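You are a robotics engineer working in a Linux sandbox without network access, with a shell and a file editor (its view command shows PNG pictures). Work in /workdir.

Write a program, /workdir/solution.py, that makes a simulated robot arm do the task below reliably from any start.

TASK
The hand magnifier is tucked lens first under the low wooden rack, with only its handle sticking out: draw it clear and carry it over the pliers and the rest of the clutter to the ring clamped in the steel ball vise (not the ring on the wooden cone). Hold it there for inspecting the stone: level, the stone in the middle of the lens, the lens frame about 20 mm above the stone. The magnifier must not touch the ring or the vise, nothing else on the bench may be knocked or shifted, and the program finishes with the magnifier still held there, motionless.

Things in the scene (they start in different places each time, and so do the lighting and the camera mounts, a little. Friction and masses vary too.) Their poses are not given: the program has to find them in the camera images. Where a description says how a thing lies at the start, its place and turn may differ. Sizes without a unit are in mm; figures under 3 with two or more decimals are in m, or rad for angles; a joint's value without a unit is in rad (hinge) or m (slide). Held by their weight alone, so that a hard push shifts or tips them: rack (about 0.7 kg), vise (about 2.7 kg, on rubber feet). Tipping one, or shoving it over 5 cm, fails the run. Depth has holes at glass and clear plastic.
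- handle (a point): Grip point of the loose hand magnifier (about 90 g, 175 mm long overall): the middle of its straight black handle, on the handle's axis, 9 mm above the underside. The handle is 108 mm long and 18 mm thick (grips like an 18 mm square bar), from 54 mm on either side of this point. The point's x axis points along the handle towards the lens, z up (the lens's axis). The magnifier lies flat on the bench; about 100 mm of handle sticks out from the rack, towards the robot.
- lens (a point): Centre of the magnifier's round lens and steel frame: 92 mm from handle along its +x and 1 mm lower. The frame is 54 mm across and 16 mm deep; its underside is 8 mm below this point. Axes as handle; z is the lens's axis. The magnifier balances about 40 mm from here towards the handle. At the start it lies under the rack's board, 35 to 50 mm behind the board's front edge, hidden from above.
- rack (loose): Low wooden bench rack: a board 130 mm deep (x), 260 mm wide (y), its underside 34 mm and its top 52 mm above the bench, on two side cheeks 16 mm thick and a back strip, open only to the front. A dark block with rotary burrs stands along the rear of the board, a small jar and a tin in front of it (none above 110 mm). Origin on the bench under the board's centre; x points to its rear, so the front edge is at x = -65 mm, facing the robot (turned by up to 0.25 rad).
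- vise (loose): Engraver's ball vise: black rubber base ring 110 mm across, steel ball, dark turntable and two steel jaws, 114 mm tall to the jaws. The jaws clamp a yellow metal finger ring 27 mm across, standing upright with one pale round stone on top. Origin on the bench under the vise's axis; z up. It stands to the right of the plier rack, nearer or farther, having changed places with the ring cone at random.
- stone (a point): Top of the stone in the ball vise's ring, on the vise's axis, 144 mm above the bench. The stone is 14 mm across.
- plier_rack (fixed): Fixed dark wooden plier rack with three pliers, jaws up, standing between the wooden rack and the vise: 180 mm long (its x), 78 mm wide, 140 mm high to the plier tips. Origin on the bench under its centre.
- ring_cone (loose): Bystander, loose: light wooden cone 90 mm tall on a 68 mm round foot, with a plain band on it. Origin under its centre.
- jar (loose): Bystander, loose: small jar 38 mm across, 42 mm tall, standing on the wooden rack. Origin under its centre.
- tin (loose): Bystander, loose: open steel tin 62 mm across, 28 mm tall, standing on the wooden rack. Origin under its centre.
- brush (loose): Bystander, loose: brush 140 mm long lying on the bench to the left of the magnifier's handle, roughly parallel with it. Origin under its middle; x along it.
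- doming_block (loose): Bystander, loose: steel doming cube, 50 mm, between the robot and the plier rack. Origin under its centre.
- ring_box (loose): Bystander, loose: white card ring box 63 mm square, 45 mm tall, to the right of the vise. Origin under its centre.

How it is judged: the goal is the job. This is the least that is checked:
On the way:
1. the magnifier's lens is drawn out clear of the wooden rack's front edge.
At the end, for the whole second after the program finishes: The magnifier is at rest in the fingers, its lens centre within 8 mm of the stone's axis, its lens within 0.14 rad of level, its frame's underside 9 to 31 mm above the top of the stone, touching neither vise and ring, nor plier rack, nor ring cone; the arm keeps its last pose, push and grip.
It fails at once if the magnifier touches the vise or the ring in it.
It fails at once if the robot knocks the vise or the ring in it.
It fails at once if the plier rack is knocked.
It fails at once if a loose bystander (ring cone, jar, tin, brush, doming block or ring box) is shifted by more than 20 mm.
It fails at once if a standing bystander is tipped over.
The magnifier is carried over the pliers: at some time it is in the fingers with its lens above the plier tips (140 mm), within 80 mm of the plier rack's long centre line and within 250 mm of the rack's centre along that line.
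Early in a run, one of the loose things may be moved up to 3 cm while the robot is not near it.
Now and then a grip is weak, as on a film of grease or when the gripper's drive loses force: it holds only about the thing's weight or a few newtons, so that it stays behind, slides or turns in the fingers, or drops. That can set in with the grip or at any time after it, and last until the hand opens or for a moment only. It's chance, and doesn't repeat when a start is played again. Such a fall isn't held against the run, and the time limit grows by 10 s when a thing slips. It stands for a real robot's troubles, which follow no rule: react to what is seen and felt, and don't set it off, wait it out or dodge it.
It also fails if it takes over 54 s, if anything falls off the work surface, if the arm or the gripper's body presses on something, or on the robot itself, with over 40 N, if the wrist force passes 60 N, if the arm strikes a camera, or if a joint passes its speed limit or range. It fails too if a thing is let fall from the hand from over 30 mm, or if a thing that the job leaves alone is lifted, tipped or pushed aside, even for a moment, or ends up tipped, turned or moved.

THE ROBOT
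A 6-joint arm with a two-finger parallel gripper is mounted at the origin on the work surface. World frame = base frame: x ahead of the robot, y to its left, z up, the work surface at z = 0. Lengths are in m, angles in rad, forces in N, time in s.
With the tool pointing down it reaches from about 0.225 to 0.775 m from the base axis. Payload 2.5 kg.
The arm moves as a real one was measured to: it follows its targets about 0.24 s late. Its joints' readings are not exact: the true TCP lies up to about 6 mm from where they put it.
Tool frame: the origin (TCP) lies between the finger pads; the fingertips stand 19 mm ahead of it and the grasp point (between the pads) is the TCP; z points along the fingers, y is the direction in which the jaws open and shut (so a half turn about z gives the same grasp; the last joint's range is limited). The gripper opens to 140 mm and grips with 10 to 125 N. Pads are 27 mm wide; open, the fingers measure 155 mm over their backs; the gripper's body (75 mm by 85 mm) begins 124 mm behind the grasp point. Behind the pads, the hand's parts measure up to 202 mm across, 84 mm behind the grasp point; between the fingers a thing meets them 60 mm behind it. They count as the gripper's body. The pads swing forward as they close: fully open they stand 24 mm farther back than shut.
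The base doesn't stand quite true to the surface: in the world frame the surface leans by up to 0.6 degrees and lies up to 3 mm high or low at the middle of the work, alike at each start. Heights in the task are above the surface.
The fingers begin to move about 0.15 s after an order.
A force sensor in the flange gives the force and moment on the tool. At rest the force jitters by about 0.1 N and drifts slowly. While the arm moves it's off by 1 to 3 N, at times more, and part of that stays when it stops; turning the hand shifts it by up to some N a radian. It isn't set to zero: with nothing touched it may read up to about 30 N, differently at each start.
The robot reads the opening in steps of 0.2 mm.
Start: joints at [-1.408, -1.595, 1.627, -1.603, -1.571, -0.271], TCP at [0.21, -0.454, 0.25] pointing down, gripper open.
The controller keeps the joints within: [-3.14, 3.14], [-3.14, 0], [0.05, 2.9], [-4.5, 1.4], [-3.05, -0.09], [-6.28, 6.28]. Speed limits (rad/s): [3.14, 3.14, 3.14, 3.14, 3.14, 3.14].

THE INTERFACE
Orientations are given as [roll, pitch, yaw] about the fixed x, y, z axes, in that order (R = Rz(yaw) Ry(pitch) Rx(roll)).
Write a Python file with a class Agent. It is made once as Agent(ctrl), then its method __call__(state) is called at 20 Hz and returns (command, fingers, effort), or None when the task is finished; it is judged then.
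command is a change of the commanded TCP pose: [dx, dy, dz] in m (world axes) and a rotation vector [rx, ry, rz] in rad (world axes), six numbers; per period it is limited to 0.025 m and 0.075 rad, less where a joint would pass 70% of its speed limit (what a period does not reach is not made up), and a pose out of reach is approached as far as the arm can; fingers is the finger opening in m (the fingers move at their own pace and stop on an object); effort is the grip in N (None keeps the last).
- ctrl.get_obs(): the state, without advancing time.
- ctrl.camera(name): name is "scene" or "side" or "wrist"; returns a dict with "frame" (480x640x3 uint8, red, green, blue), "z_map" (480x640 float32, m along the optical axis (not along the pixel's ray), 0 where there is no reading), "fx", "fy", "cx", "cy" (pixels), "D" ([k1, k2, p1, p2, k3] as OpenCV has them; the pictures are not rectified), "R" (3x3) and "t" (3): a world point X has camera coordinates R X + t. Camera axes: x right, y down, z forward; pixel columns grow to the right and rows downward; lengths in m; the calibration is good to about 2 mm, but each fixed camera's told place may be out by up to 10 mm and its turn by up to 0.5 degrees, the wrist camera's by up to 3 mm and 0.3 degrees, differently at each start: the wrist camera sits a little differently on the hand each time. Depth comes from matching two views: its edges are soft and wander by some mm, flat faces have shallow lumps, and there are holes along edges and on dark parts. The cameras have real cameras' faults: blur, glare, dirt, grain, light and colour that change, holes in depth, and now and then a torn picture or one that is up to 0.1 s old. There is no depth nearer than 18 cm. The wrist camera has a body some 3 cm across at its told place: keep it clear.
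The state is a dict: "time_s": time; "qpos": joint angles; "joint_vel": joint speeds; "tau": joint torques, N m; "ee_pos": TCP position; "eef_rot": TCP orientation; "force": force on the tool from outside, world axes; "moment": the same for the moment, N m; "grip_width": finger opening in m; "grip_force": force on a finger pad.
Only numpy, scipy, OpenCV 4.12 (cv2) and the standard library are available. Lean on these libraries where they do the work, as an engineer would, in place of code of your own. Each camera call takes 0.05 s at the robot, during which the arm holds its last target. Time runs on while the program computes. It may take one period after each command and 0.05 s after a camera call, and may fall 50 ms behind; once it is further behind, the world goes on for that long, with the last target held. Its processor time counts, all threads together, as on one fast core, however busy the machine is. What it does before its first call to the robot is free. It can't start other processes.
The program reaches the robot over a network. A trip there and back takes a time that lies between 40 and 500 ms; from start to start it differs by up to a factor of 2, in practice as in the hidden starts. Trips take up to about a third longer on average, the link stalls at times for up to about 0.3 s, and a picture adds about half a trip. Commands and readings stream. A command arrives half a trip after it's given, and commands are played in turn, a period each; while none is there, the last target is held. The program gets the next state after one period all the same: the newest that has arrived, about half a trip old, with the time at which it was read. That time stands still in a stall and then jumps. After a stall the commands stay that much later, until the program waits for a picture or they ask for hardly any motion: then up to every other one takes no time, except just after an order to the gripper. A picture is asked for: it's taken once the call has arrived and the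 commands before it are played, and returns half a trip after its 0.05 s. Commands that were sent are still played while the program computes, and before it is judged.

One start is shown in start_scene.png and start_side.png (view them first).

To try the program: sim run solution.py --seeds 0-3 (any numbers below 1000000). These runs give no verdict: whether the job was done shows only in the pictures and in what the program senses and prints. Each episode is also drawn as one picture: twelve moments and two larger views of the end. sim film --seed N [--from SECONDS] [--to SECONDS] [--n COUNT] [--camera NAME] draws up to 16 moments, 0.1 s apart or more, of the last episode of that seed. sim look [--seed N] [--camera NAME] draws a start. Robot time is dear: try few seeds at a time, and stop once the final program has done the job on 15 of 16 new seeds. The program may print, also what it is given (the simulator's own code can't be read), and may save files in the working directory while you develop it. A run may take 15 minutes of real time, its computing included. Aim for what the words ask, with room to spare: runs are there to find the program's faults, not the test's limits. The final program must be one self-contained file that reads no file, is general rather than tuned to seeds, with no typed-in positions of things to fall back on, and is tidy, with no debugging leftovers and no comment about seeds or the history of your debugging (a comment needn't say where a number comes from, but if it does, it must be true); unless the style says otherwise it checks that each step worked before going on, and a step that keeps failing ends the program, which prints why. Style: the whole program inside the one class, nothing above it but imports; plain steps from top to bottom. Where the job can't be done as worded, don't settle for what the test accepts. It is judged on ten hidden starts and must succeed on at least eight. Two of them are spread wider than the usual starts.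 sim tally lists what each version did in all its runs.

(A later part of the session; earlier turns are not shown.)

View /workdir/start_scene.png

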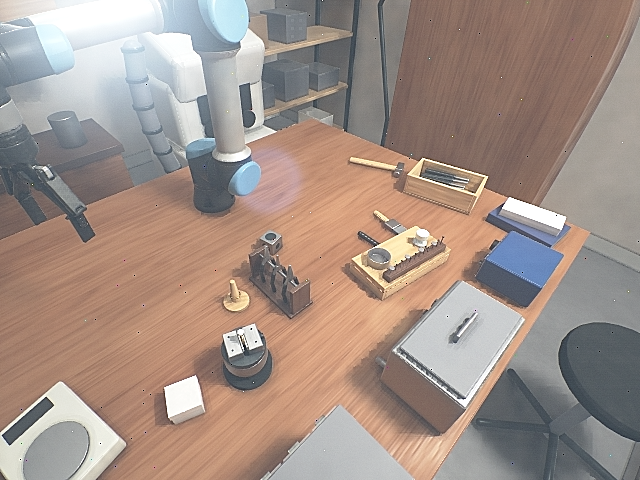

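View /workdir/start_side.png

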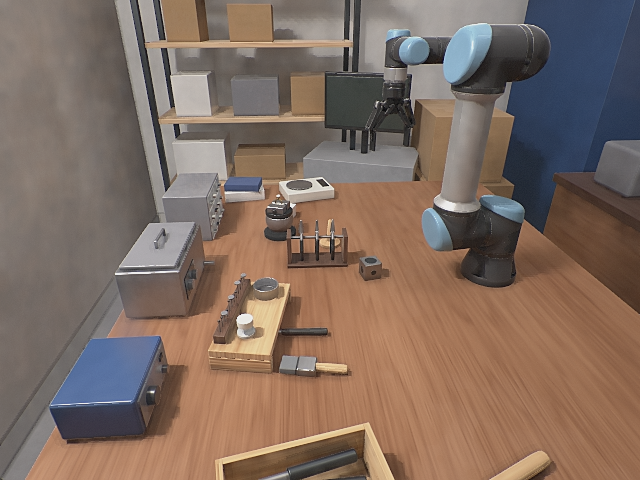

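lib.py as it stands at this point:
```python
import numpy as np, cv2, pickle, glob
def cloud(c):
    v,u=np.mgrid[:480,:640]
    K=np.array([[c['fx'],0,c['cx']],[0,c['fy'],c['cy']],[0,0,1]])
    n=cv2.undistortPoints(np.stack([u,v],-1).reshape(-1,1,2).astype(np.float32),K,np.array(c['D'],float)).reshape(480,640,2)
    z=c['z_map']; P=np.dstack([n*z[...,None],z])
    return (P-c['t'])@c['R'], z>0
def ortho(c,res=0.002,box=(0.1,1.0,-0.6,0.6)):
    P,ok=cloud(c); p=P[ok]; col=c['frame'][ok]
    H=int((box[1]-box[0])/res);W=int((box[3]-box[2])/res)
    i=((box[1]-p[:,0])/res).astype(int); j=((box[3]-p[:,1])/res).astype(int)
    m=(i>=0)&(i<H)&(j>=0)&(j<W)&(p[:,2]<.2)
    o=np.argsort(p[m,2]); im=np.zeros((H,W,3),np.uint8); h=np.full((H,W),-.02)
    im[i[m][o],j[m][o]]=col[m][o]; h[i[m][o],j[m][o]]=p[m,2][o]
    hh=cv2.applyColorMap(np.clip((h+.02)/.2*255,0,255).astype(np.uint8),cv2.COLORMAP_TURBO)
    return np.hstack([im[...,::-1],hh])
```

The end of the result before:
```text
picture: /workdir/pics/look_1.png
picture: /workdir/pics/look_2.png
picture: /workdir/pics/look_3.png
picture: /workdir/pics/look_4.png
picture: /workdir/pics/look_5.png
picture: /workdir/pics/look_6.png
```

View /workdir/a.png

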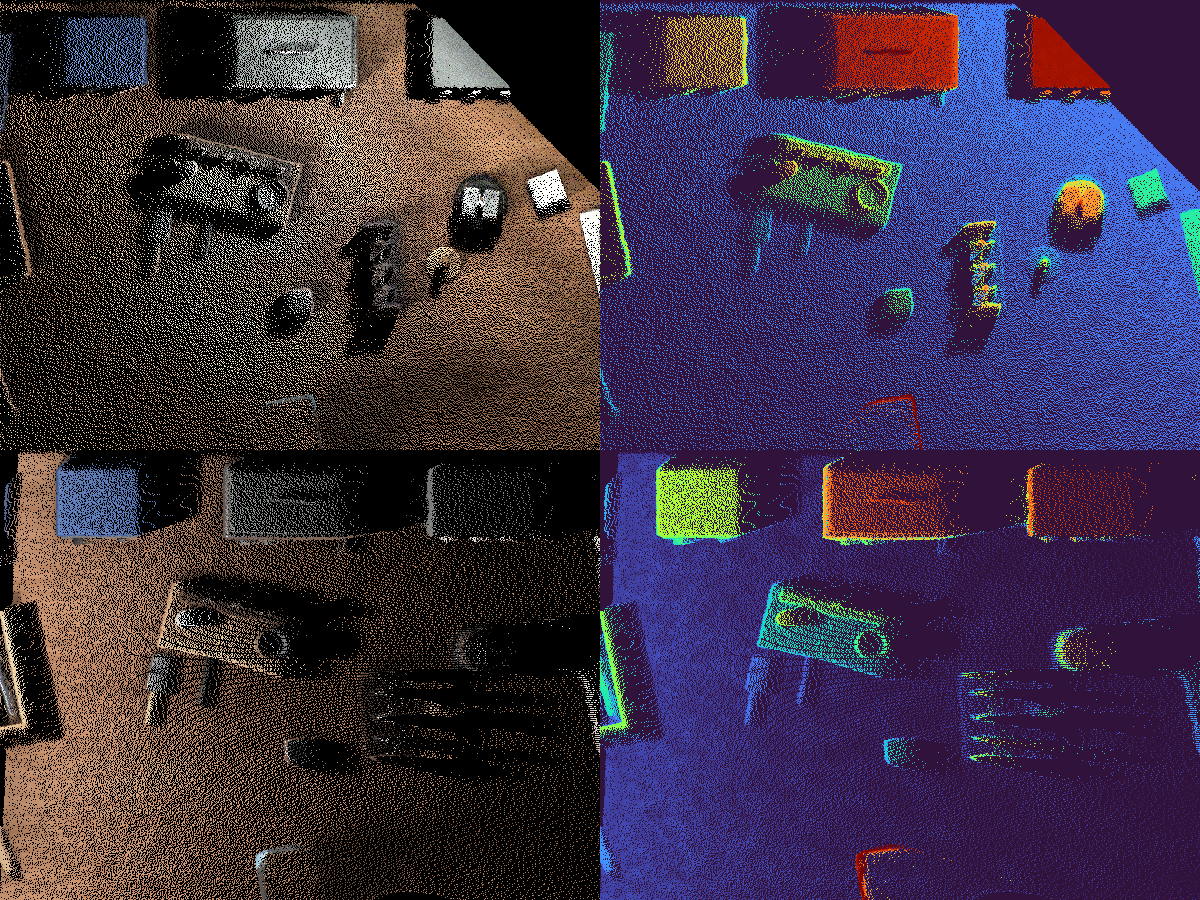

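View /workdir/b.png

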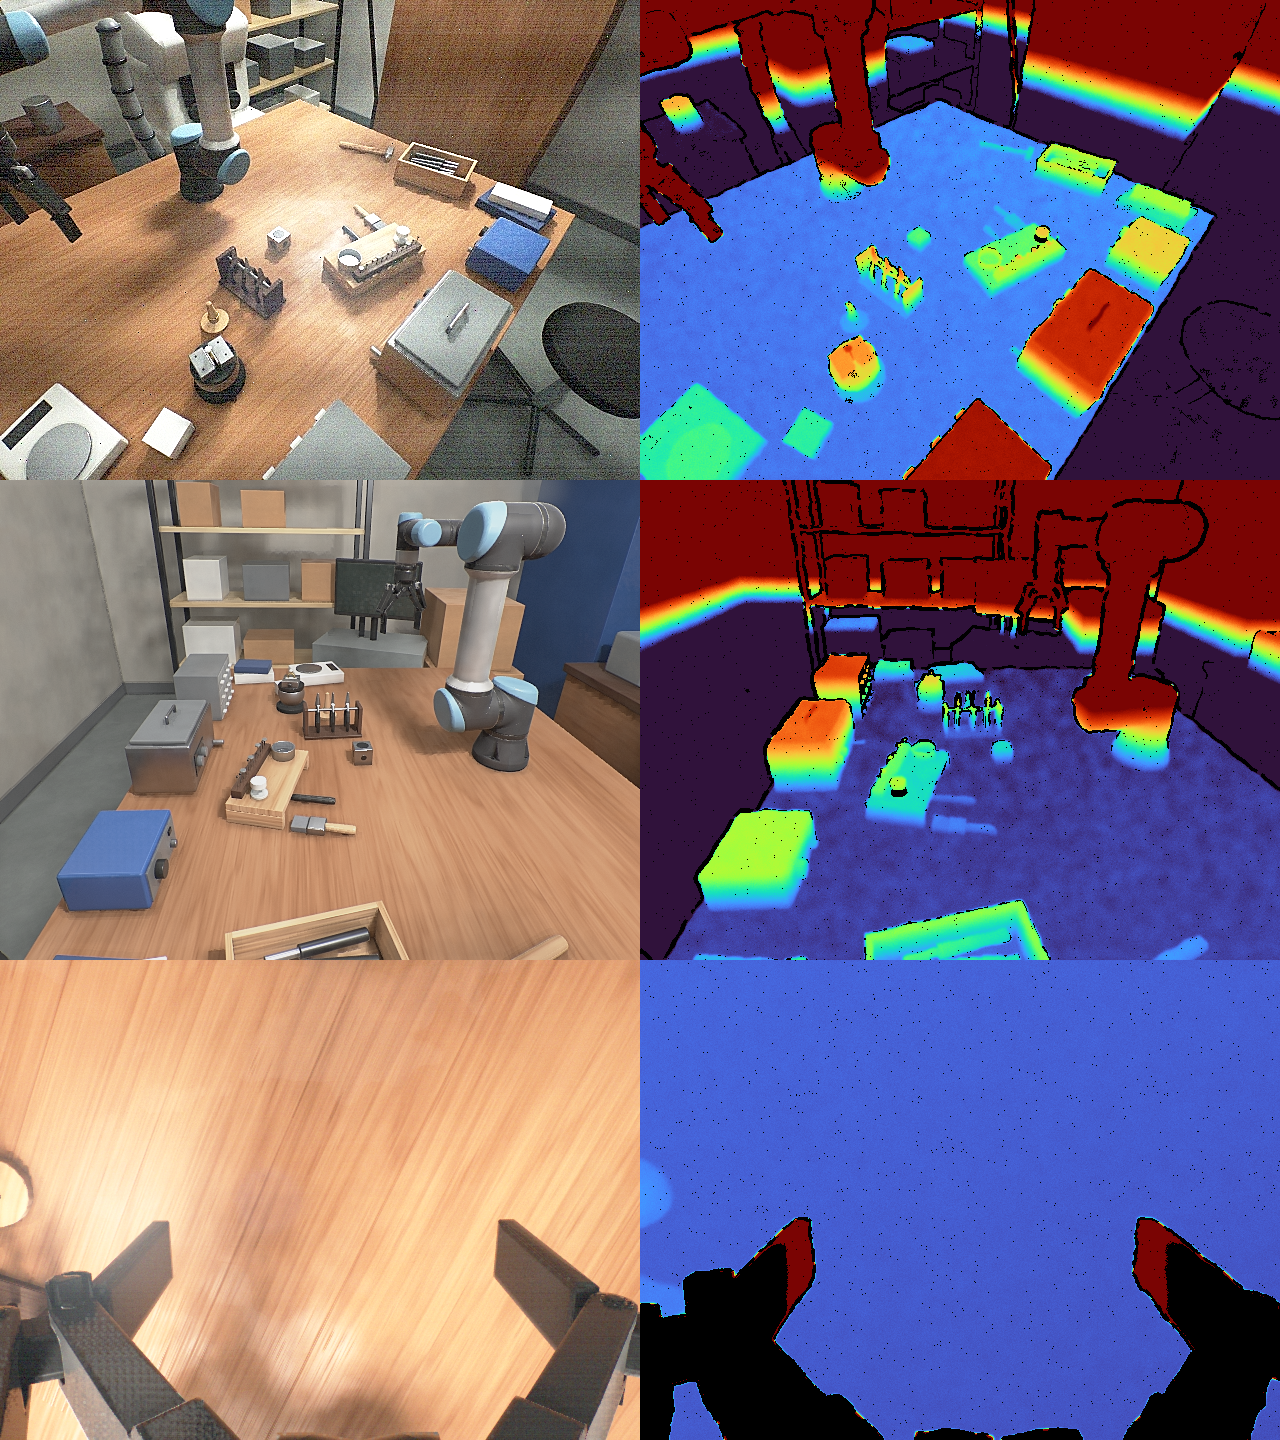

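```bash
cd /workdir; python3 -c "
import cv2,numpy as np
I=[cv2.imread('pics/look_%d.png'%i) for i in range(1,7)]
print(I[0].shape)
cv2.imwrite('a.png',np.vstack([np.hstack(I[:3]),np.hstack(I[3:])]))"
```

View /workdir/a.png

```text
(480, 640, 3)
```

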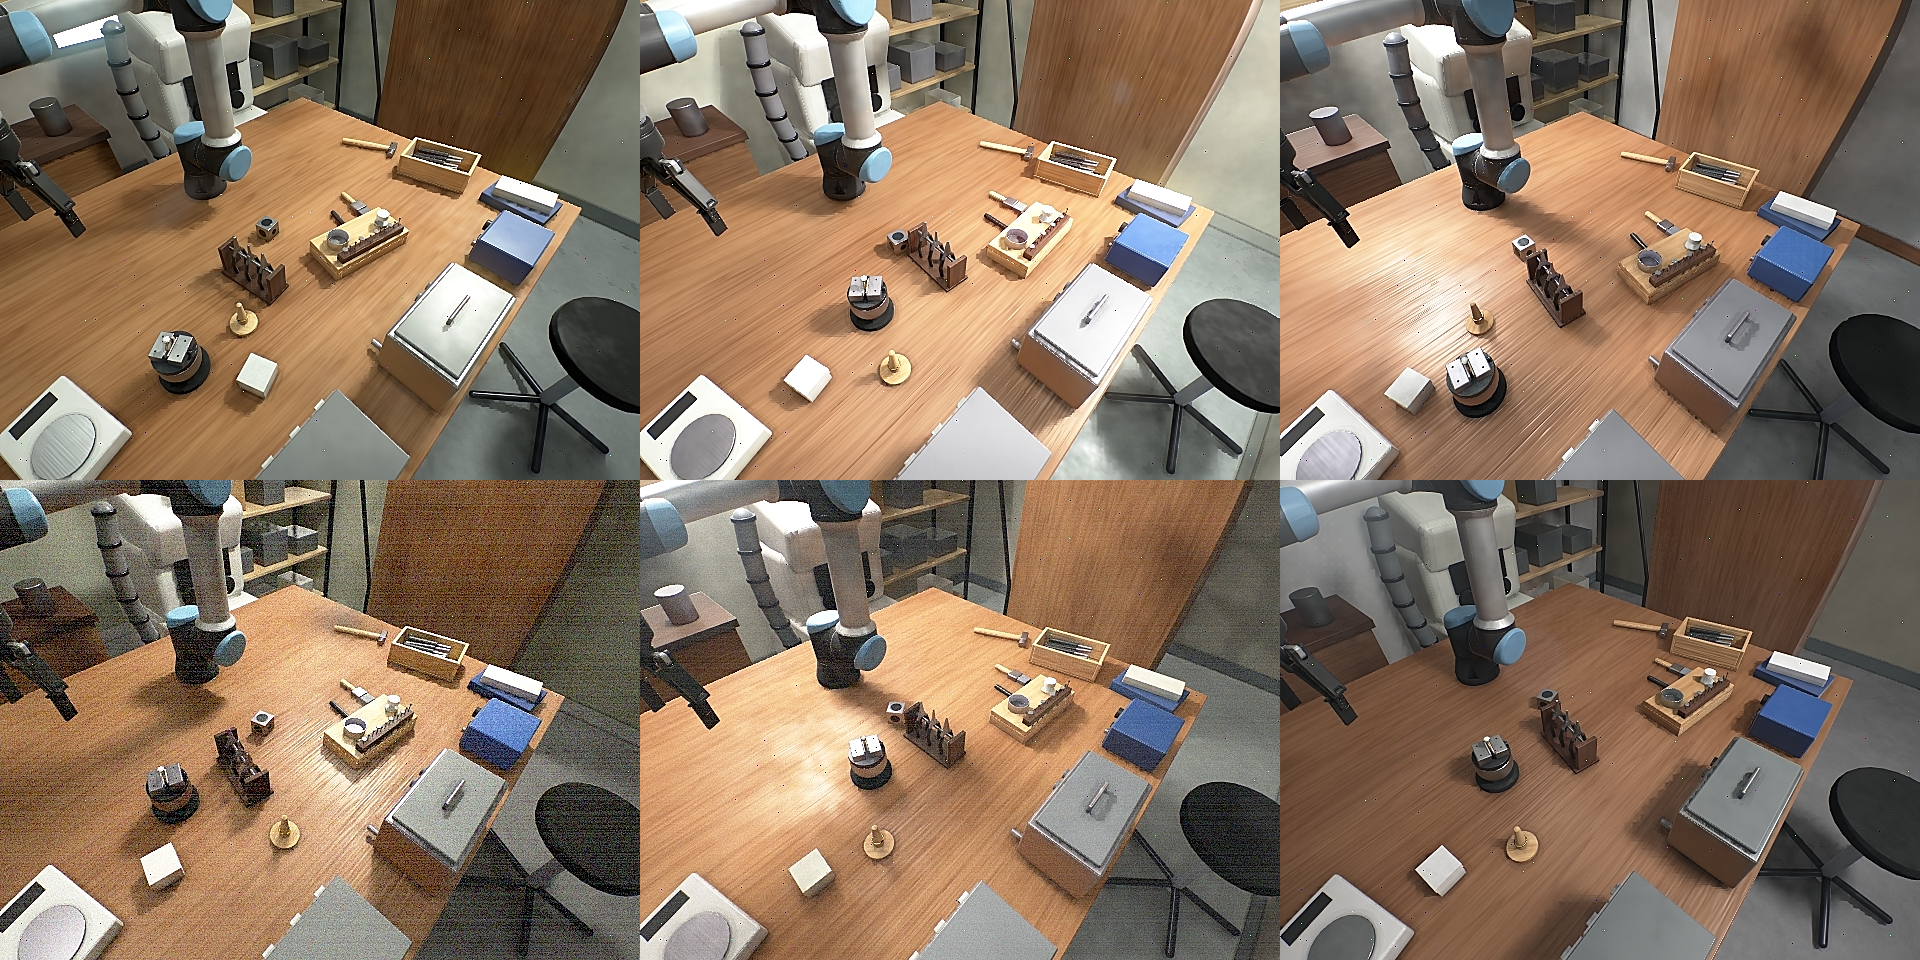

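```bash
cd /workdir; cat > base.py <<'E'
import cv2
import numpy as np
from scipy.spatial.transform import Rotation
import pickle,time

class Agent:
    def __init__(self, ctrl):
        self.ctrl = ctrl
        self.rays = {}
        self.fingers, self.effort = 0.14, 40.0
        self.steps = self.job()
        self.tag='%d'%(time.time()*1000%1e8); self.n=0

    def __call__(self, state):
        self.state = state
        c = next(self.steps, None)
        return None if c is None else (c, self.fingers, self.effort)

    def wait(self, s):
        for _ in range(round(s/0.05)): yield np.zeros(6)

    def move(self, pos, yaw, speed=0.35, settle=True):
        rot = Rotation.from_euler('xyz', [np.pi, 0, yaw])
        d = np.r_[np.asarray(pos)-self.pos, (rot*self.rot.inv()).as_rotvec()]
        L=np.linalg.norm(d[:3])
        T = max(1.57*L/speed, 1.57*np.linalg.norm(d[3:])/1.2, np.sqrt(5*L/1.5),0.1)
        s = (1-np.cos(np.linspace(0, np.pi, int(np.ceil(T/0.05))+1)))/2
        for ds in np.diff(s): yield d*ds
        self.pos, self.rot = np.array(pos,float), rot
        if settle:
            for _ in range(40):
                yield np.zeros(6)
                if np.linalg.norm(self.state['ee_pos']-self.pos)<0.0007 and np.abs(self.state['joint_vel']).max()<0.01: break

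    def look(self, name, note=''):
        c = self.ctrl.camera(name)
        pickle.dump(dict(c,st=self.state),open('/workdir/d/e_%s_%02d_%s%s.pkl'%(self.tag,self.n,name,note),'wb')); self.n+=1
        print(name,note,round(self.state['time_s'],2),self.state['ee_pos'].round(4),self.state['force'].round(2),self.state['moment'].round(3),self.state['grip_width'],self.state['grip_force'])
        if name not in self.rays:
            K = np.array([[c['fx'],0,c['cx']],[0,c['fy'],c['cy']],[0,0,1]])
            uv = np.mgrid[:640,:480].T.reshape(-1,1,2).astype(np.float32)
            xy = cv2.undistortPoints(uv,K,np.array(c['D'],float)).reshape(-1,2)
            self.rays[name] = np.c_[xy,np.ones(len(xy))]
        z = c['z_map'].ravel()
        p = ((self.rays[name]*z[:,None]-c['t'])@c['R'])[z>0]
        q = p[::15]; q = q[(np.abs(q[:,2])<0.03)&(np.hypot(q[:,0],q[:,1])<0.9)]
        A = np.c_[q[:,:2],np.ones(len(q))]; pl=np.array([0,0,np.median(q[:,2])])
        for tol in (0.012,0.006,0.003):
            m=np.abs(A@pl-q[:,2])<tol; pl=np.linalg.lstsq(A[m],q[m,2],rcond=None)[0]
        p[:,2]-=p[:,:2]@pl[:2]+pl[2]
        print('  plane',pl.round(4), round(pl@[.5,0,1],4))
        return dict(c,points=p,plane=pl)

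    def blobs(self,p,lo,cell=0.004,k=3):
        p=p[(p[:,2]>lo)&(p[:,2]<0.2)&(np.abs(p[:,:2]).max(1)<0.99)]
        ij=((p[:,:2]+1)/cell).astype(int); n=int(2/cell)
        g=np.zeros((n,n),np.uint8); g[ij[:,0],ij[:,1]]=1
        cnt,lab=cv2.connectedComponents(cv2.dilate(g,np.ones((k,k),np.uint8)))
        l=lab[ij[:,0],ij[:,1]]; out=[]
        for i in np.flatnonzero(np.bincount(l)>60):
            q=p[l==i]; c,(a,b),t=cv2.minAreaRect(q[:,:2].astype(np.float32))
            out.append(dict(xy=np.array(c),size=np.array([max(a,b),min(a,b),np.median(q[:,2]),np.percentile(q[:,2],98)]),yaw=np.radians(t+(90 if b>a else 0)),pts=q))
        return out

    def job(self):
        self.pos=np.array(self.state['ee_pos']); self.rot=Rotation.from_euler('xyz',self.state['eef_rot'])
        v=self.look('scene'); self.look('side')
        def best(lo,size,k=3):
            B=[b for b in self.blobs(v['points'],lo,k=k) if .25<np.linalg.norm(b['xy'])<.82]
            B.sort(key=lambda b:np.linalg.norm((b['size']-size)*[1,1,2,2]))
            for b in B[:2]: print(size,b['xy'].round(3),b['size'].round(3),round(b['yaw'],2))
            return B[0]
        rack=best(.035,[.26,.13,.055,.095]); pl=best(.07,[.18,.05,.1,.135],5); vise=best(.07,[.095,.09,.11,.13])
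        y=np.arctan2(*vise['xy'][::-1]); u=np.array([np.cos(y),np.sin(y)])
        yield from self.move([*(vise['xy']-u*.05),.27],y); self.look('wrist','vise')
        a=rack['yaw']%np.pi-np.pi/2; e=np.array([np.cos(a),np.sin(a)])
        yield from self.move([*(rack['xy']-e*.16),.22],a,settle=False)
        yield from self.move([*(rack['xy']-e*.16),.12],a)
        w=self.look('wrist','handle')
        p=w['points']; p=p[((p[:,:2]-rack['xy'])@e<-.085)]
        B=self.blobs(p,.009,.002)
        for b in B: print(b['xy'].round(3),b['size'].round(3),round(b['yaw'],2))
        h=min(B,key=lambda b:np.linalg.norm(b['size']-[.08,.018,.015,.018]))
        a=(h['yaw']+np.pi/2)%np.pi-np.pi/2; e=np.array([np.cos(a),np.sin(a)])
        mid=h['xy']+e*(.054-h['size'][0]/2); g=mid+e*.01; z0=w['plane']@[*g,1]
        self.fingers=.05
        yield from self.move([*g,z0+.06],a); self.look('wrist','pre')
        yield from self.move([*g,z0+.024],a,.1); self.look('wrist','low')
        self.fingers=0
        yield from self.wait(.7); self.look('wrist','grip')
        g2=g-e*.1
        yield from self.move([*g,z0+.028],a,.1,False)
        yield from self.move([*g2,z0+.028],a,.12); self.look('wrist','out')
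        yield from self.move([*g2,z0+.27],a,.25); self.look('wrist','up');self.look('side','up');self.look('scene','up')
        yield from self.move([*(vise['xy']-u*.082+[-u[1]*.07,u[0]*.07]),.25],y); self.look('wrist','near')
        yield from self.move([*(vise['xy']-u*.082),.21],y); self.look('wrist','over');self.look('scene','over')
        yield from self.wait(3); self.look('wrist','over')
E
sim run base.py --seeds 0,5
```

```text
seed 0: ran (24.01 s, 0.29 s of it while the program computed)
  peaks (forces smoothed over 0.04 s; joint_speed as a share of its limit): {'wrist_N': 4.99, 'joint_speed': 0.2}
  printed:
    scene  0.0 [ 0.2102 -0.4537  0.2502] [ 2.95  4.81 -8.01] [ 0.151 -0.024  0.042] 0.140008 0.0
      plane [0.0014 0.0066 0.0116] 0.0122
    side  0.0 [ 0.2102 -0.4537  0.2502] [ 2.95  4.81 -8.01] [ 0.151 -0.024  0.042] 0.140008 0.0
      plane [ 0.0004  0.0044 -0.0094] -0.0092
    [0.26, 0.13, 0.055, 0.095] [0.64  0.154] [0.293 0.142 0.054 0.094] 1.33
    [0.26, 0.13, 0.055, 0.095] [ 0.453 -0.156] [0.207 0.082 0.078 0.12 ] 0.06
    [0.18, 0.05, 0.1, 0.135] [ 0.459 -0.161] [0.195 0.072 0.089 0.123] 0.06
    [0.18, 0.05, 0.1, 0.135] [ 0.591 -0.36 ] [0.096 0.094 0.11  0.133] 3.03
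    [0.095, 0.09, 0.11, 0.13] [ 0.591 -0.36 ] [0.096 0.094 0.11  0.133] 3.03
    [0.095, 0.09, 0.11, 0.13] [ 0.459 -0.161] [0.195 0.072 0.089 0.123] 0.06
    wrist vise 2.86 [ 0.5475 -0.3339  0.27  ] [-4.36  4.03 -8.28] [0.077 0.187 0.052] 0.140008 0.0
      plane [ 0.0117 -0.0045 -0.0032] 0.0027
    wrist handle 6.68 [0.4844 0.1924 0.1204] [-6.28  2.93 -7.99] [0.053 0.247 0.074] 0.140008 0.0
      plane [ 0.0159  0.0013 -0.0045] 0.0035
    [0.36  0.091] [0.204 0.139 0.048 0.154] 2.8
    [0.374 0.414] [0.071 0.048 0.024 0.044] 2.67
    [0.477 0.309] [0.217 0.123 0.019 0.151] 2.44
    [0.523 0.194] [0.075 0.018 0.016 0.019] 2.95
    wrist pre 8.05 [0.5489 0.1888 0.0647] [-6.69  2.75 -8.21] [0.025 0.24  0.071] 0.050052 0.0
      plane [ 0.0158  0.0012 -0.0049] 0.003
    wrist low 9.31 [0.5492 0.1888 0.029 ] [-6.92  1.71 -7.34] [0.024 0.248 0.066] 0.050052 0.0
      plane [ 0.0159  0.0013 -0.0051] 0.0029
    wrist grip 10.18 [0.5495 0.1888 0.0287] [-6.93  1.82 -4.97] [0.074 0.229 0.072] 0.01548 41.823593974113464
      plane [ 0.0157  0.0012 -0.005 ] 0.0029
    wrist out 12.35 [0.4513 0.2075 0.0324] [-6.87  2.84 -9.02] [0.054 0.29  0.068] 0.01548 41.50323450565338
      plane [ 0.0158  0.0019 -0.0048] 0.0032
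    wrist up 14.67 [0.451  0.2075 0.2741] [-6.85  1.8  -9.73] [0.012 0.278 0.064] 0.01548 41.504475474357605
      plane [ 0.0157  0.0016 -0.0038] 0.004
    side up 14.67 [0.451  0.2075 0.2741] [-6.85  1.8  -9.73] [0.012 0.278 0.064] 0.01548 41.504475474357605
      plane [ 0.0004  0.0045 -0.0094] -0.0093
    scene up 14.67 [0.451  0.2075 0.2741] [-6.85  1.8  -9.73] [0.012 0.278 0.064] 0.01548 41.504475474357605
      plane [0.0013 0.0067 0.0116] 0.0123
    wrist near 17.89 [ 0.5569 -0.2568  0.2499] [-3.86  5.83 -9.41] [0.138 0.203 0.065] 0.01548 41.51719272136688
      plane [ 0.0127 -0.0042 -0.0035] 0.0028
    wrist over 19.2 [ 0.5209 -0.3166  0.2102] [-3.5   4.98 -8.97] [0.133 0.195 0.063] 0.01548 41.51309251785278
      plane [ 0.0117 -0.0047 -0.0034] 0.0025
    scene over 19.2 [ 0.5209 -0.3166  0.2102] [-3.5   4.98 -8.97] [0.133 0.195 0.063] 0.01548 41.51309251785278
      plane [0.0015 0.0068 0.0115] 0.0122
    wrist over 22.52 [ 0.5206 -0.317   0.2099] [-3.46  5.59 -9.03] [0.141 0.187 0.06 ] 0.01548 41.513181924819946
      plane [ 0.0117 -0.0047 -0.0034] 0.0025
seed 5: ran (22.75 s, 0.23 s of it while the program computed)
  peaks (forces smoothed over 0.04 s; joint_speed as a share of its limit): {'wrist_N': 5.13, 'joint_speed': 0.27}
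  printed:
    scene  0.0 [ 0.2102 -0.4537  0.2502] [ 0.75 -5.53 -1.21] [-0.387 -0.022 -0.143] 0.140008 0.0
      plane [ 0.0037 -0.0026 -0.0052] -0.0033
    side  0.0 [ 0.2102 -0.4537  0.2502] [ 0.75 -5.53 -1.21] [-0.387 -0.022 -0.143] 0.140008 0.0
      plane [ 0.0093  0.0049 -0.0076] -0.003
    [0.26, 0.13, 0.055, 0.095] [0.619 0.181] [0.283 0.141 0.054 0.093] 1.48
    [0.26, 0.13, 0.055, 0.095] [ 0.44  -0.171] [0.244 0.076 0.078 0.123] 2.85
    [0.18, 0.05, 0.1, 0.135] [ 0.457 -0.177] [0.205 0.063 0.091 0.125] 2.92
    [0.18, 0.05, 0.1, 0.135] [ 0.409 -0.347] [0.108 0.092 0.106 0.13 ] 2.59
    [0.095, 0.09, 0.11, 0.13] [ 0.409 -0.347] [0.108 0.092 0.106 0.13 ] 2.59
    [0.095, 0.09, 0.11, 0.13] [0.625 0.268] [0.049 0.031 0.091 0.097] 2.11
    wrist vise 2.14 [ 0.3708 -0.315   0.27  ] [-1.02 -6.85 -1.77] [-0.516  0.057  0.004] 0.140008 0.0
      plane [ 0.0081 -0.0093 -0.0092] -0.0052
    wrist handle 5.95 [0.4597 0.1961 0.1203] [-1.44 -9.   -0.6 ] [-0.547  0.061  0.231] 0.140008 0.0
      plane [ 0.0159 -0.0031 -0.0083] -0.0003
    [0.34  0.094] [0.217 0.174 0.135 0.159] 2.65
    [0.312 0.275] [0.1   0.055 0.023 0.048] 0.96
    [0.353 0.381] [0.191 0.061 0.031 0.162] 2.7
    [0.447 0.321] [0.206 0.117 0.019 0.156] 2.47
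    [0.494 0.194] [0.084 0.019 0.017 0.019] 2.93
    wrist pre 7.28 [0.5149 0.1895 0.0597] [-2.25 -9.7  -1.38] [-0.602  0.083  0.228] 0.050052 0.0
      plane [ 0.0162 -0.0035 -0.0083] -0.0002
    wrist low 8.57 [0.5152 0.1894 0.0236] [-0.56 -8.65 -0.71] [-0.518  0.011  0.16 ] 0.050052 0.0
      plane [ 0.0157 -0.0032 -0.008 ] -0.0001
    wrist grip 9.41 [0.5155 0.1895 0.0236] [-0.33 -8.34  2.27] [-0.426 -0.028  0.153] 0.015824 41.70371174812317
      plane [ 0.0163 -0.0033 -0.0082] -0.0001
    wrist out 11.49 [0.4179 0.2104 0.0273] [-1.27 -8.09 -2.48] [-0.544  0.063  0.173] 0.015824 41.30059540271759
      plane [ 0.0159 -0.0026 -0.0077] 0.0002
    wrist up 13.72 [0.4175 0.2105 0.2688] [-1.44 -8.39 -2.89] [-0.581  0.07   0.195] 0.015824 41.30213499069214
      plane [ 0.0158 -0.0028 -0.0088] -0.0009
    side up 13.72 [0.4175 0.2105 0.2688] [-1.44 -8.39 -2.89] [-0.581  0.07   0.195] 0.015824 41.30213499069214
      plane [ 0.0089  0.005  -0.0076] -0.0031
    scene up 13.72 [0.4175 0.2105 0.2688] [-1.44 -8.39 -2.89] [-0.581  0.07   0.195] 0.015824 41.30213499069214
      plane [ 0.0037 -0.0028 -0.0052] -0.0034
    wrist near 16.76 [ 0.3921 -0.2399  0.2499] [-0.94 -6.92 -1.28] [-0.417  0.07   0.007] 0.015824 41.31508648395538
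      plane [ 0.0094 -0.009  -0.0089] -0.0042
    wrist over 18.04 [ 0.347  -0.2936  0.2102] [ 0.62 -6.8  -2.33] [-0.457  0.018 -0.037] 0.015824 41.30599915981293
      plane [ 0.0079 -0.0091 -0.0087] -0.0048
    scene over 18.04 [ 0.347  -0.2936  0.2102] [ 0.62 -6.8  -2.33] [-0.457  0.018 -0.037] 0.015824 41.30599915981293
      plane [ 0.0037 -0.0026 -0.0052] -0.0033
    wrist over 21.3 [ 0.3467 -0.2939  0.2099] [ 0.04 -7.01 -2.  ] [-0.437  0.027 -0.026] 0.015824 41.3052624464035
      plane [ 0.0079 -0.0091 -0.0087] -0.0047
seed 0 drawn, picture: /workdir/pics/film_4_0.png
seed 5 drawn, picture: /workdir/pics/film_4_5.png
2 run
```

```bash
cd /workdir; cat >> lib.py <<'E'
def sheet(files,out,cols=3,depth=True):
    T=[]
    for f in files:
        c=pickle.load(open(f,'rb')); im=np.ascontiguousarray(c['frame'][...,::-1]); cv2.putText(im,f[2:-4],(5,20),0,.6,(0,255,0),2); T.append(im)
        if depth:
            P,ok=cloud(c); top=c['st']['ee_pos'][2]+.03
            h=cv2.applyColorMap(np.clip((P[...,2]+.01)/top*255,0,255).astype(np.uint8),cv2.COLORMAP_TURBO);h[~ok]=0;T.append(h)
    while len(T)%cols: T.append(T[0]*0)
    cv2.imwrite(out,np.vstack([np.hstack(T[i:i+cols]) for i in range(0,len(T),cols)]))
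E
python3 -c "
from lib import *
F=sorted(glob.glob('d/e_*wrist*'))
for k,o in ((0,'a.png'),(10,'b.png')): sheet([F[k+i] for i in (0,1,2,4,5,6,7,8)],o,4)"
```

View /workdir/a.png

View /workdir/b.png

```text
Traceback (most recent call last):
  File "<string>", line 4, in <module>
    for k,o in ((0,'a.png'),(10,'b.png')): sheet([F[k+i] for i in (0,1,2,4,5,6,7,8)],o,4)
                                                  ~^^^^^
IndexError: list index out of range
```

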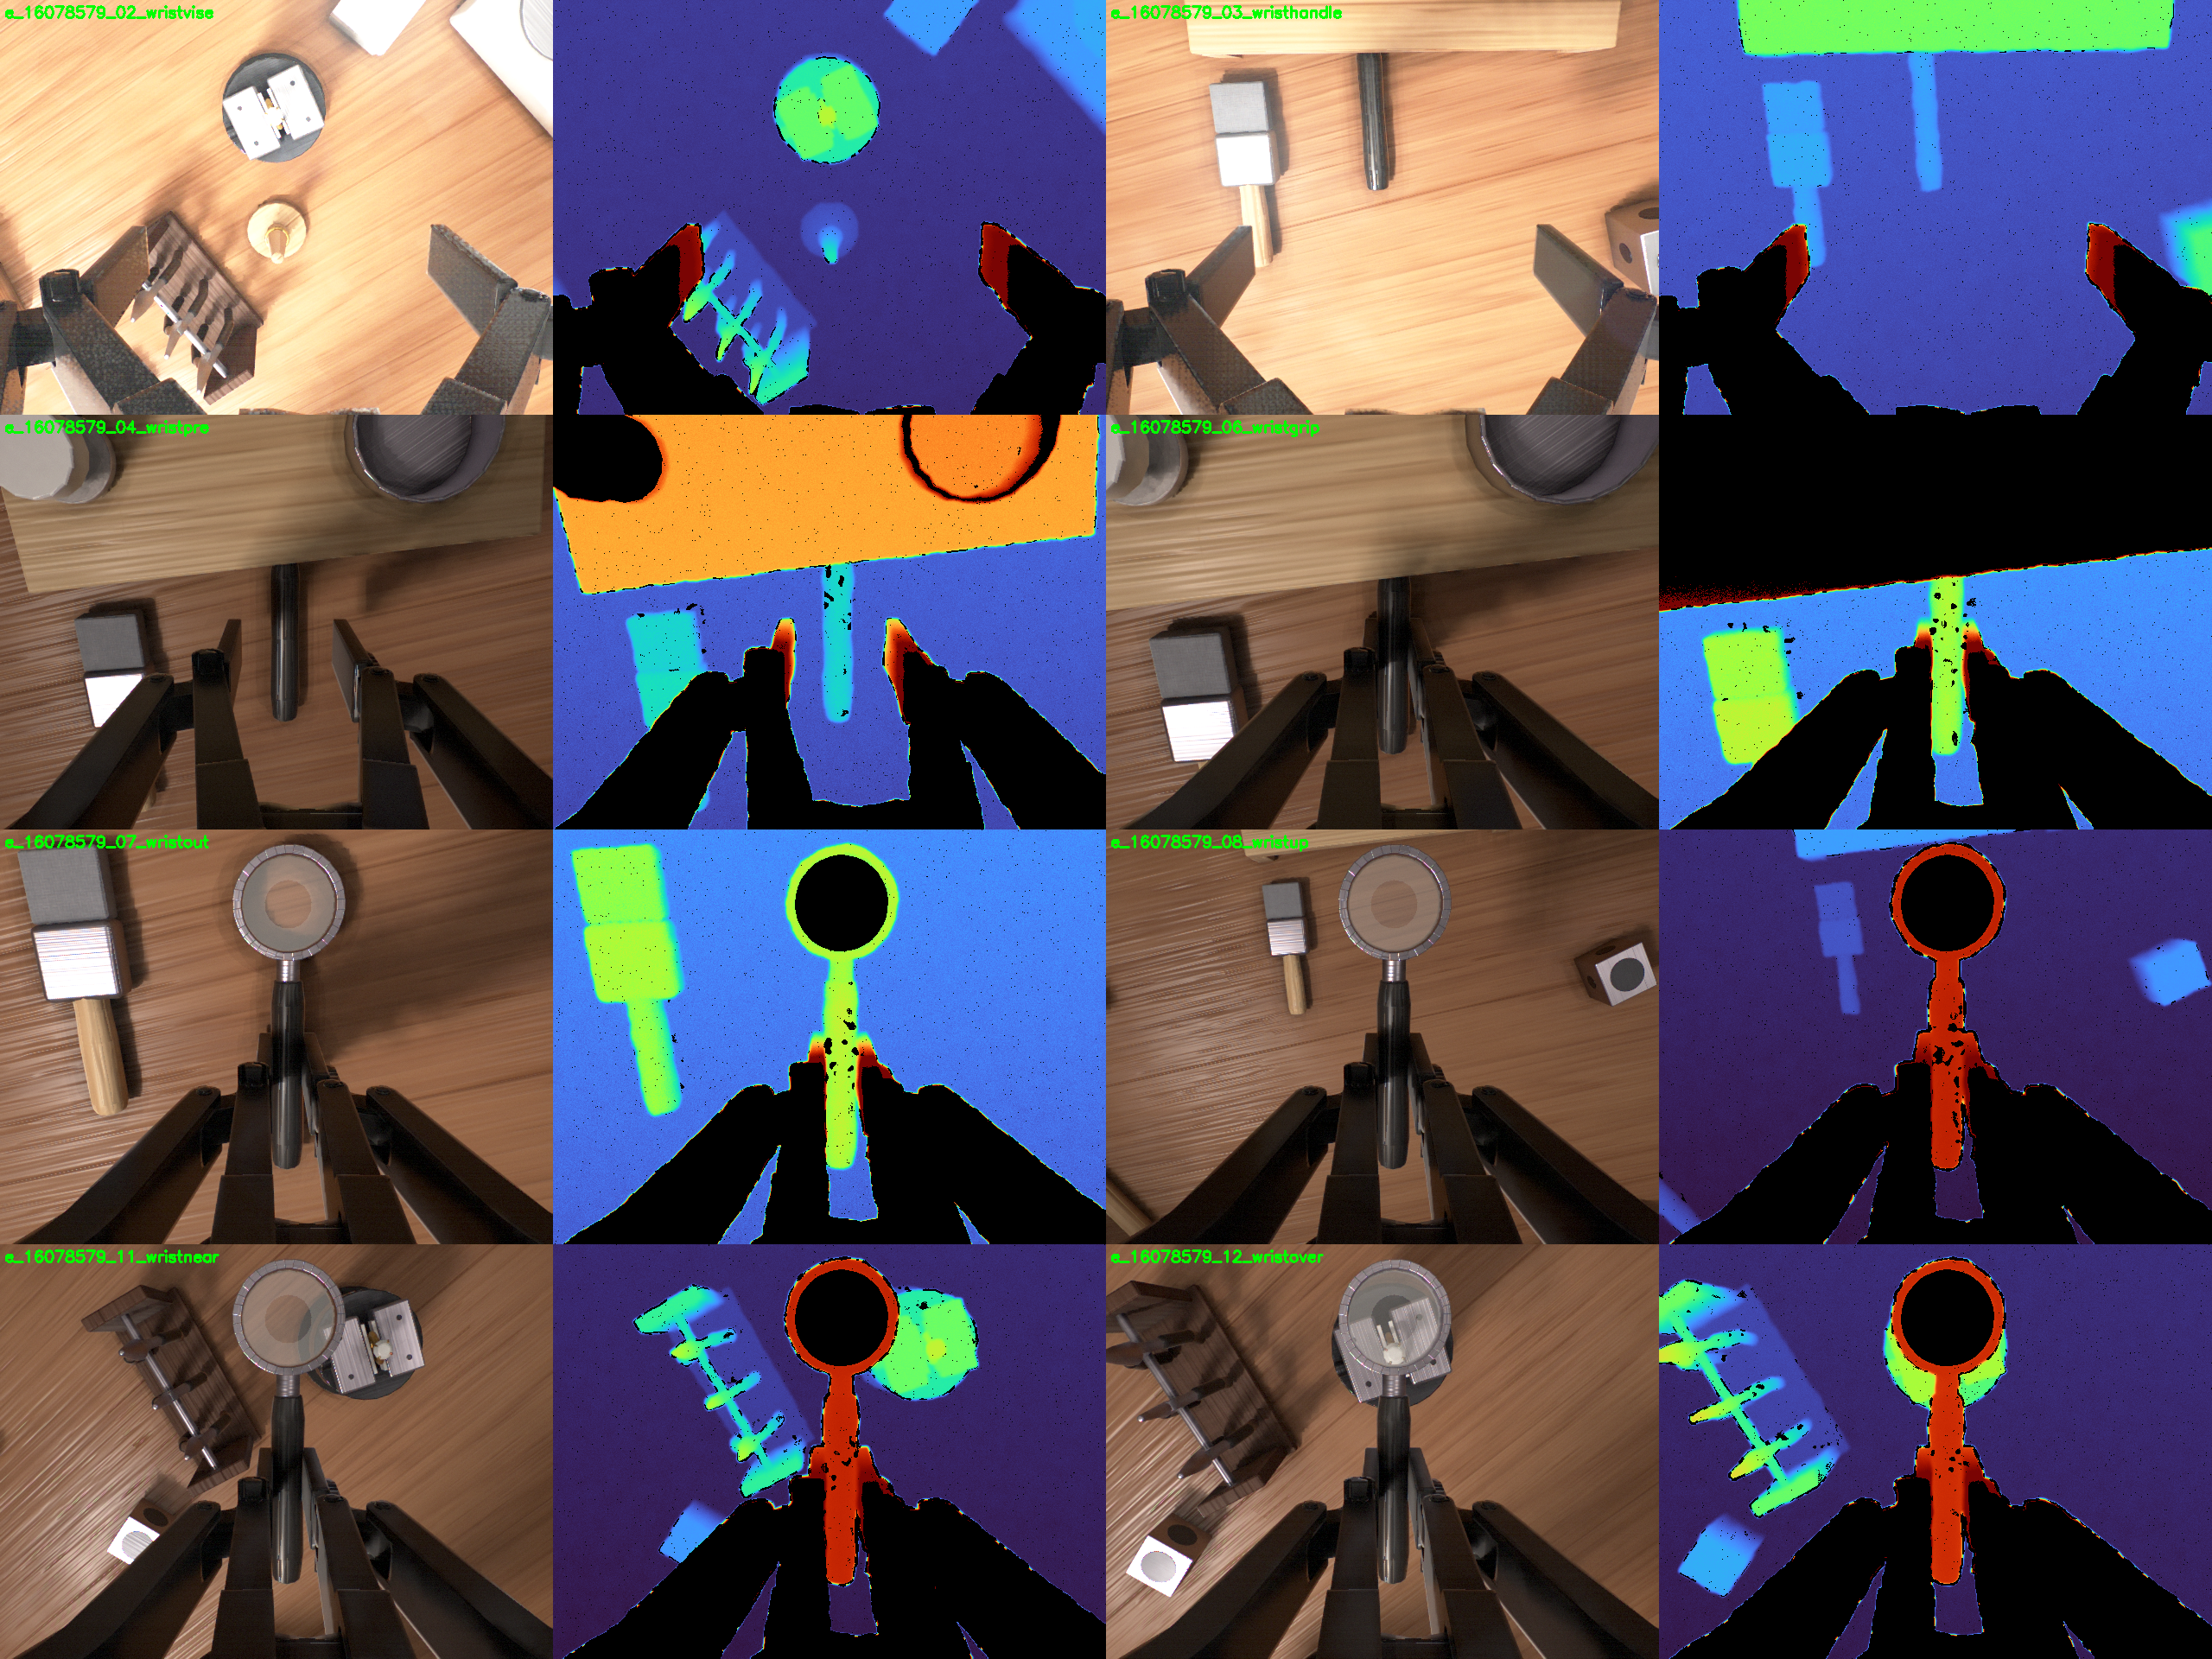

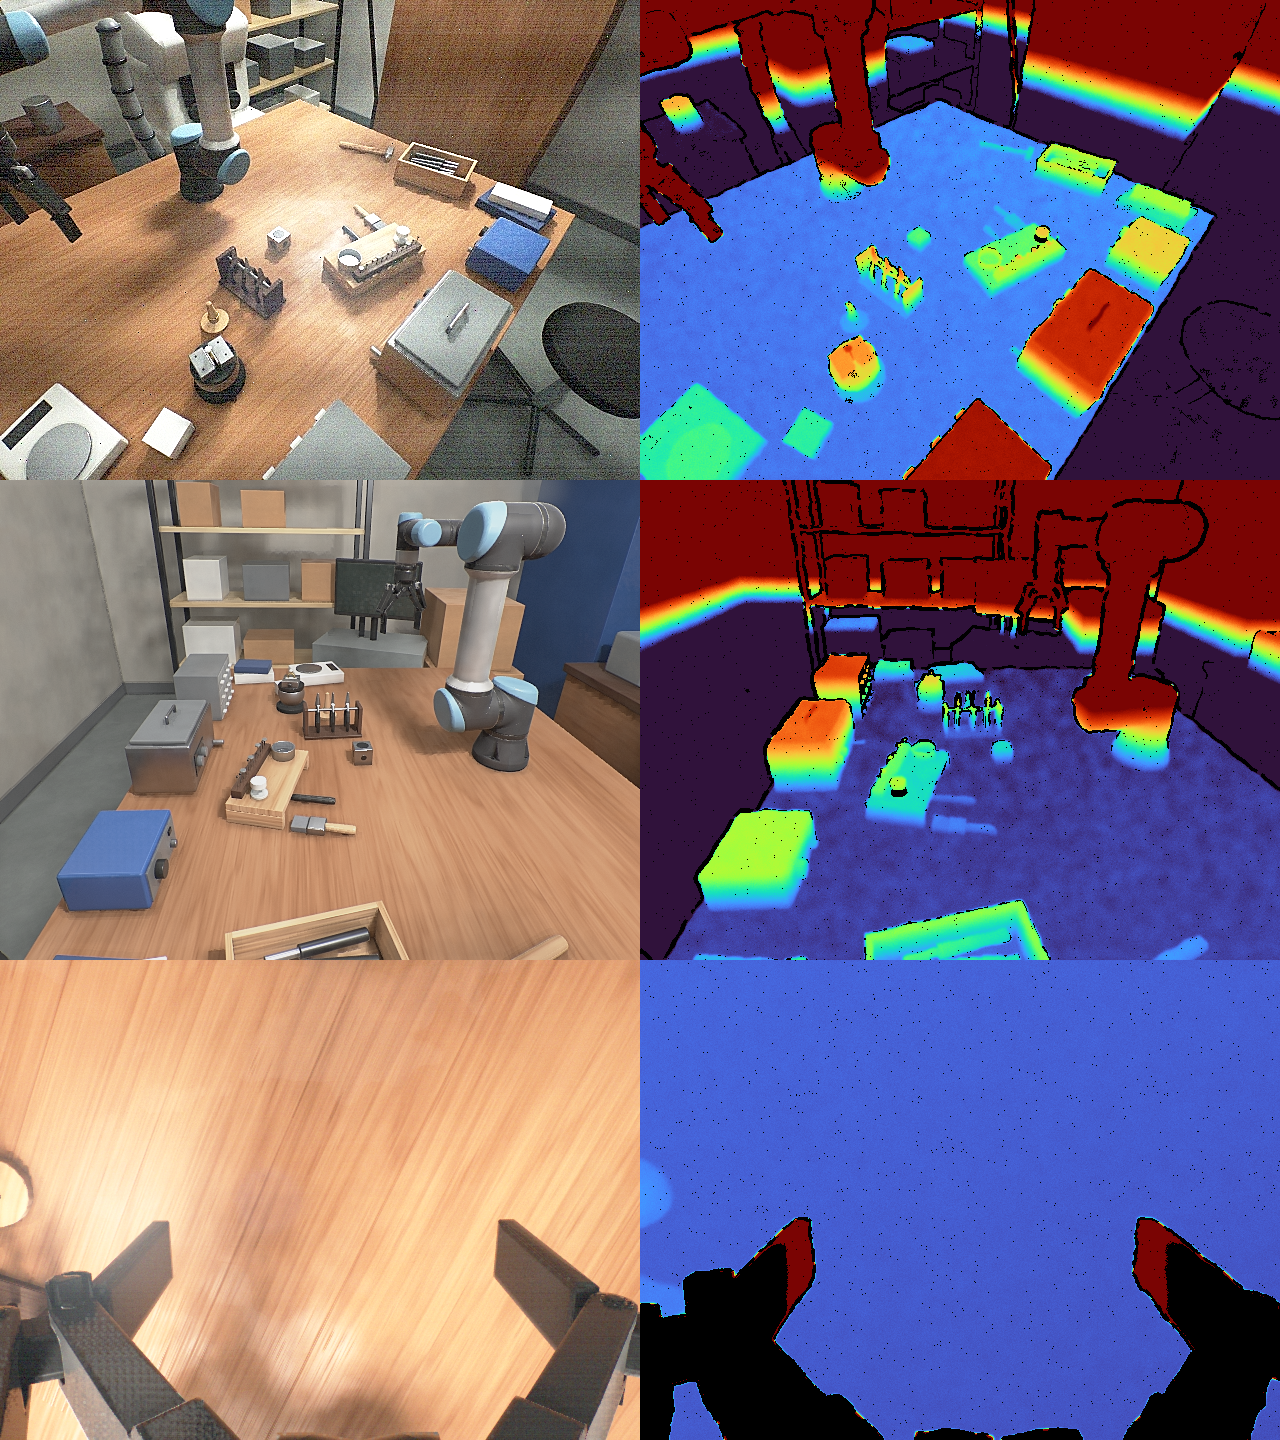

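```bash
cd /workdir; cat > an.py <<'E'
from lib import *
from scipy.spatial.transform import Rotation as Ro
np.set_printoptions(precision=4,suppress=True,linewidth=200)
for f in sorted(glob.glob('d/e_*wrist*')):
    c=pickle.load(open(f,'rb')); P,ok=cloud(c); st=c['st']; R=Ro.from_euler('xyz',st['eef_rot']).as_matrix()
    T=(P-st['ee_pos'])@R
    print(f[4:], 'cam',(-c['R'].T@c['t']-st['ee_pos'])@R)
    q=P[ok][::15]; q=q[abs(q[:,2])<.03]; A=np.c_[q[:,:2],np.ones(len(q))]; pl=np.array([0,0,np.median(q[:,2])])
    for tol in (0.012,0.006,0.003):
        m=np.abs(A@pl-q[:,2])<tol; pl=np.linalg.lstsq(A[m],q[m,2],rcond=None)[0]
    H=P[...,2]-P[...,:2]@pl[:2]-pl[2]
    if any(k in f for k in('out','up','near','over')):
        t=T[ok&(abs(T[...,2]-.008)<.008)&(T[...,0]>.06)&(abs(T[...,1])<.035)]
        s=np.linalg.lstsq(np.c_[2*t[:,:2],np.ones(len(t))],(t[:,:2]**2).sum(1),rcond=None)[0]
        r=np.linalg.norm(T[...,:2]-s[:2],axis=-1); t=T[ok&(r<.0255)&(abs(T[...,2]-.008)<.008)]
        p=np.linalg.lstsq(np.c_[t[:,:2]-s[:2],np.ones(len(t))],t[:,2],rcond=None)[0]
        print('   ring',s[:2],np.sqrt(s[2]+s[:2]@s[:2]),p, 'prof',np.array([np.median(T[ok&(abs(r-x)<.0005)&(T[...,0]>.07)][:,2]) for x in np.arange(.022,.03,.001)]))
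        print('   handle',np.array([np.median(T[ok&(abs(T[...,0]-x)<.004)&(abs(T[...,1]-s[1])<.003)][:,2]) for x in np.arange(-.06,.06,.01)]))
    if 'vise' in f or 'near' in f:
        v=np.array([.591,-.36]) if '8579' in f else np.array([.409,-.347])
        n=ok&(np.linalg.norm(P[...,:2]-v,axis=-1)<.03)
        m=n&(H>.135)&(H<.16); print('   stone',m.sum(),P[m].mean(0),np.percentile(H[m],[50,75,90,99]),np.ptp(P[m],axis=0))
        m=ok&(np.linalg.norm(P[...,:2]-v,axis=-1)<.07)&(abs(H-.114)<.005); print('   jaws',m.sum(),P[m].mean(0),np.median(H[m]),cv2.minAreaRect(P[m][:,:2].astype('f')))
E
python3 an.py 2>/dev/null
```

View /workdir/pics/film_4_5.png

```text
16078579_02_wristvise.pkl cam [ 0.0764 -0.0074 -0.2044]
   stone 294 [ 0.5983 -0.3568  0.1475] [0.143  0.1438 0.1443 0.1451] [0.0132 0.0124 0.0109]
   jaws 6311 [ 0.5985 -0.3573  0.1193] 0.11396453998645761 ((0.5975189805030823, -0.35603728890419006), (0.07147885859012604, 0.05625101923942566), 84.48149871826172)
16078579_03_wristhandle.pkl cam [ 0.0762 -0.0072 -0.2042]
16078579_04_wristpre.pkl cam [ 0.0764 -0.0072 -0.2043]
16078579_05_wristlow.pkl cam [ 0.0762 -0.0072 -0.2043]
16078579_06_wristgrip.pkl cam [ 0.0763 -0.0072 -0.2044]
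16078579_07_wristout.pkl cam [ 0.0761 -0.0072 -0.2044]
   ring [0.0821 0.0004] 0.02495389987856902 [-0.0133  0.0055  0.0074] prof [0.0073 0.0082 0.0068 0.0067 0.0072 0.0097 0.0149 0.0202]
   handle [0.0082 0.0071 0.0066 0.0065 0.0068 0.007  0.0069 0.0066 0.0061 0.0058 0.007  0.0085]
16078579_08_wristup.pkl cam [ 0.0763 -0.0072 -0.2046]
   ring [0.0822 0.0003] 0.024623885515549313 [-0.011   0.0066  0.0073] prof [0.0077 0.0082 0.0067 0.0065 0.0073 0.0118 0.0169 0.023 ]
   handle [0.0078 0.0069 0.0065 0.0064 0.0066 0.0068 0.0067 0.0063 0.006  0.0058 0.0067 0.0084]
16078579_11_wristnear.pkl cam [ 0.0764 -0.007  -0.2044]
   ring [0.0824 0.0006] 0.02461121671909127 [-0.015   0.005   0.0074] prof [0.0075 0.0081 0.0068 0.0066 0.0075 0.0115 0.0171 0.0252]
   handle [0.0078 0.007  0.0067 0.0067 0.0068 0.007  0.0067 0.0067 0.0061 0.0058 0.0068 0.0085]
```

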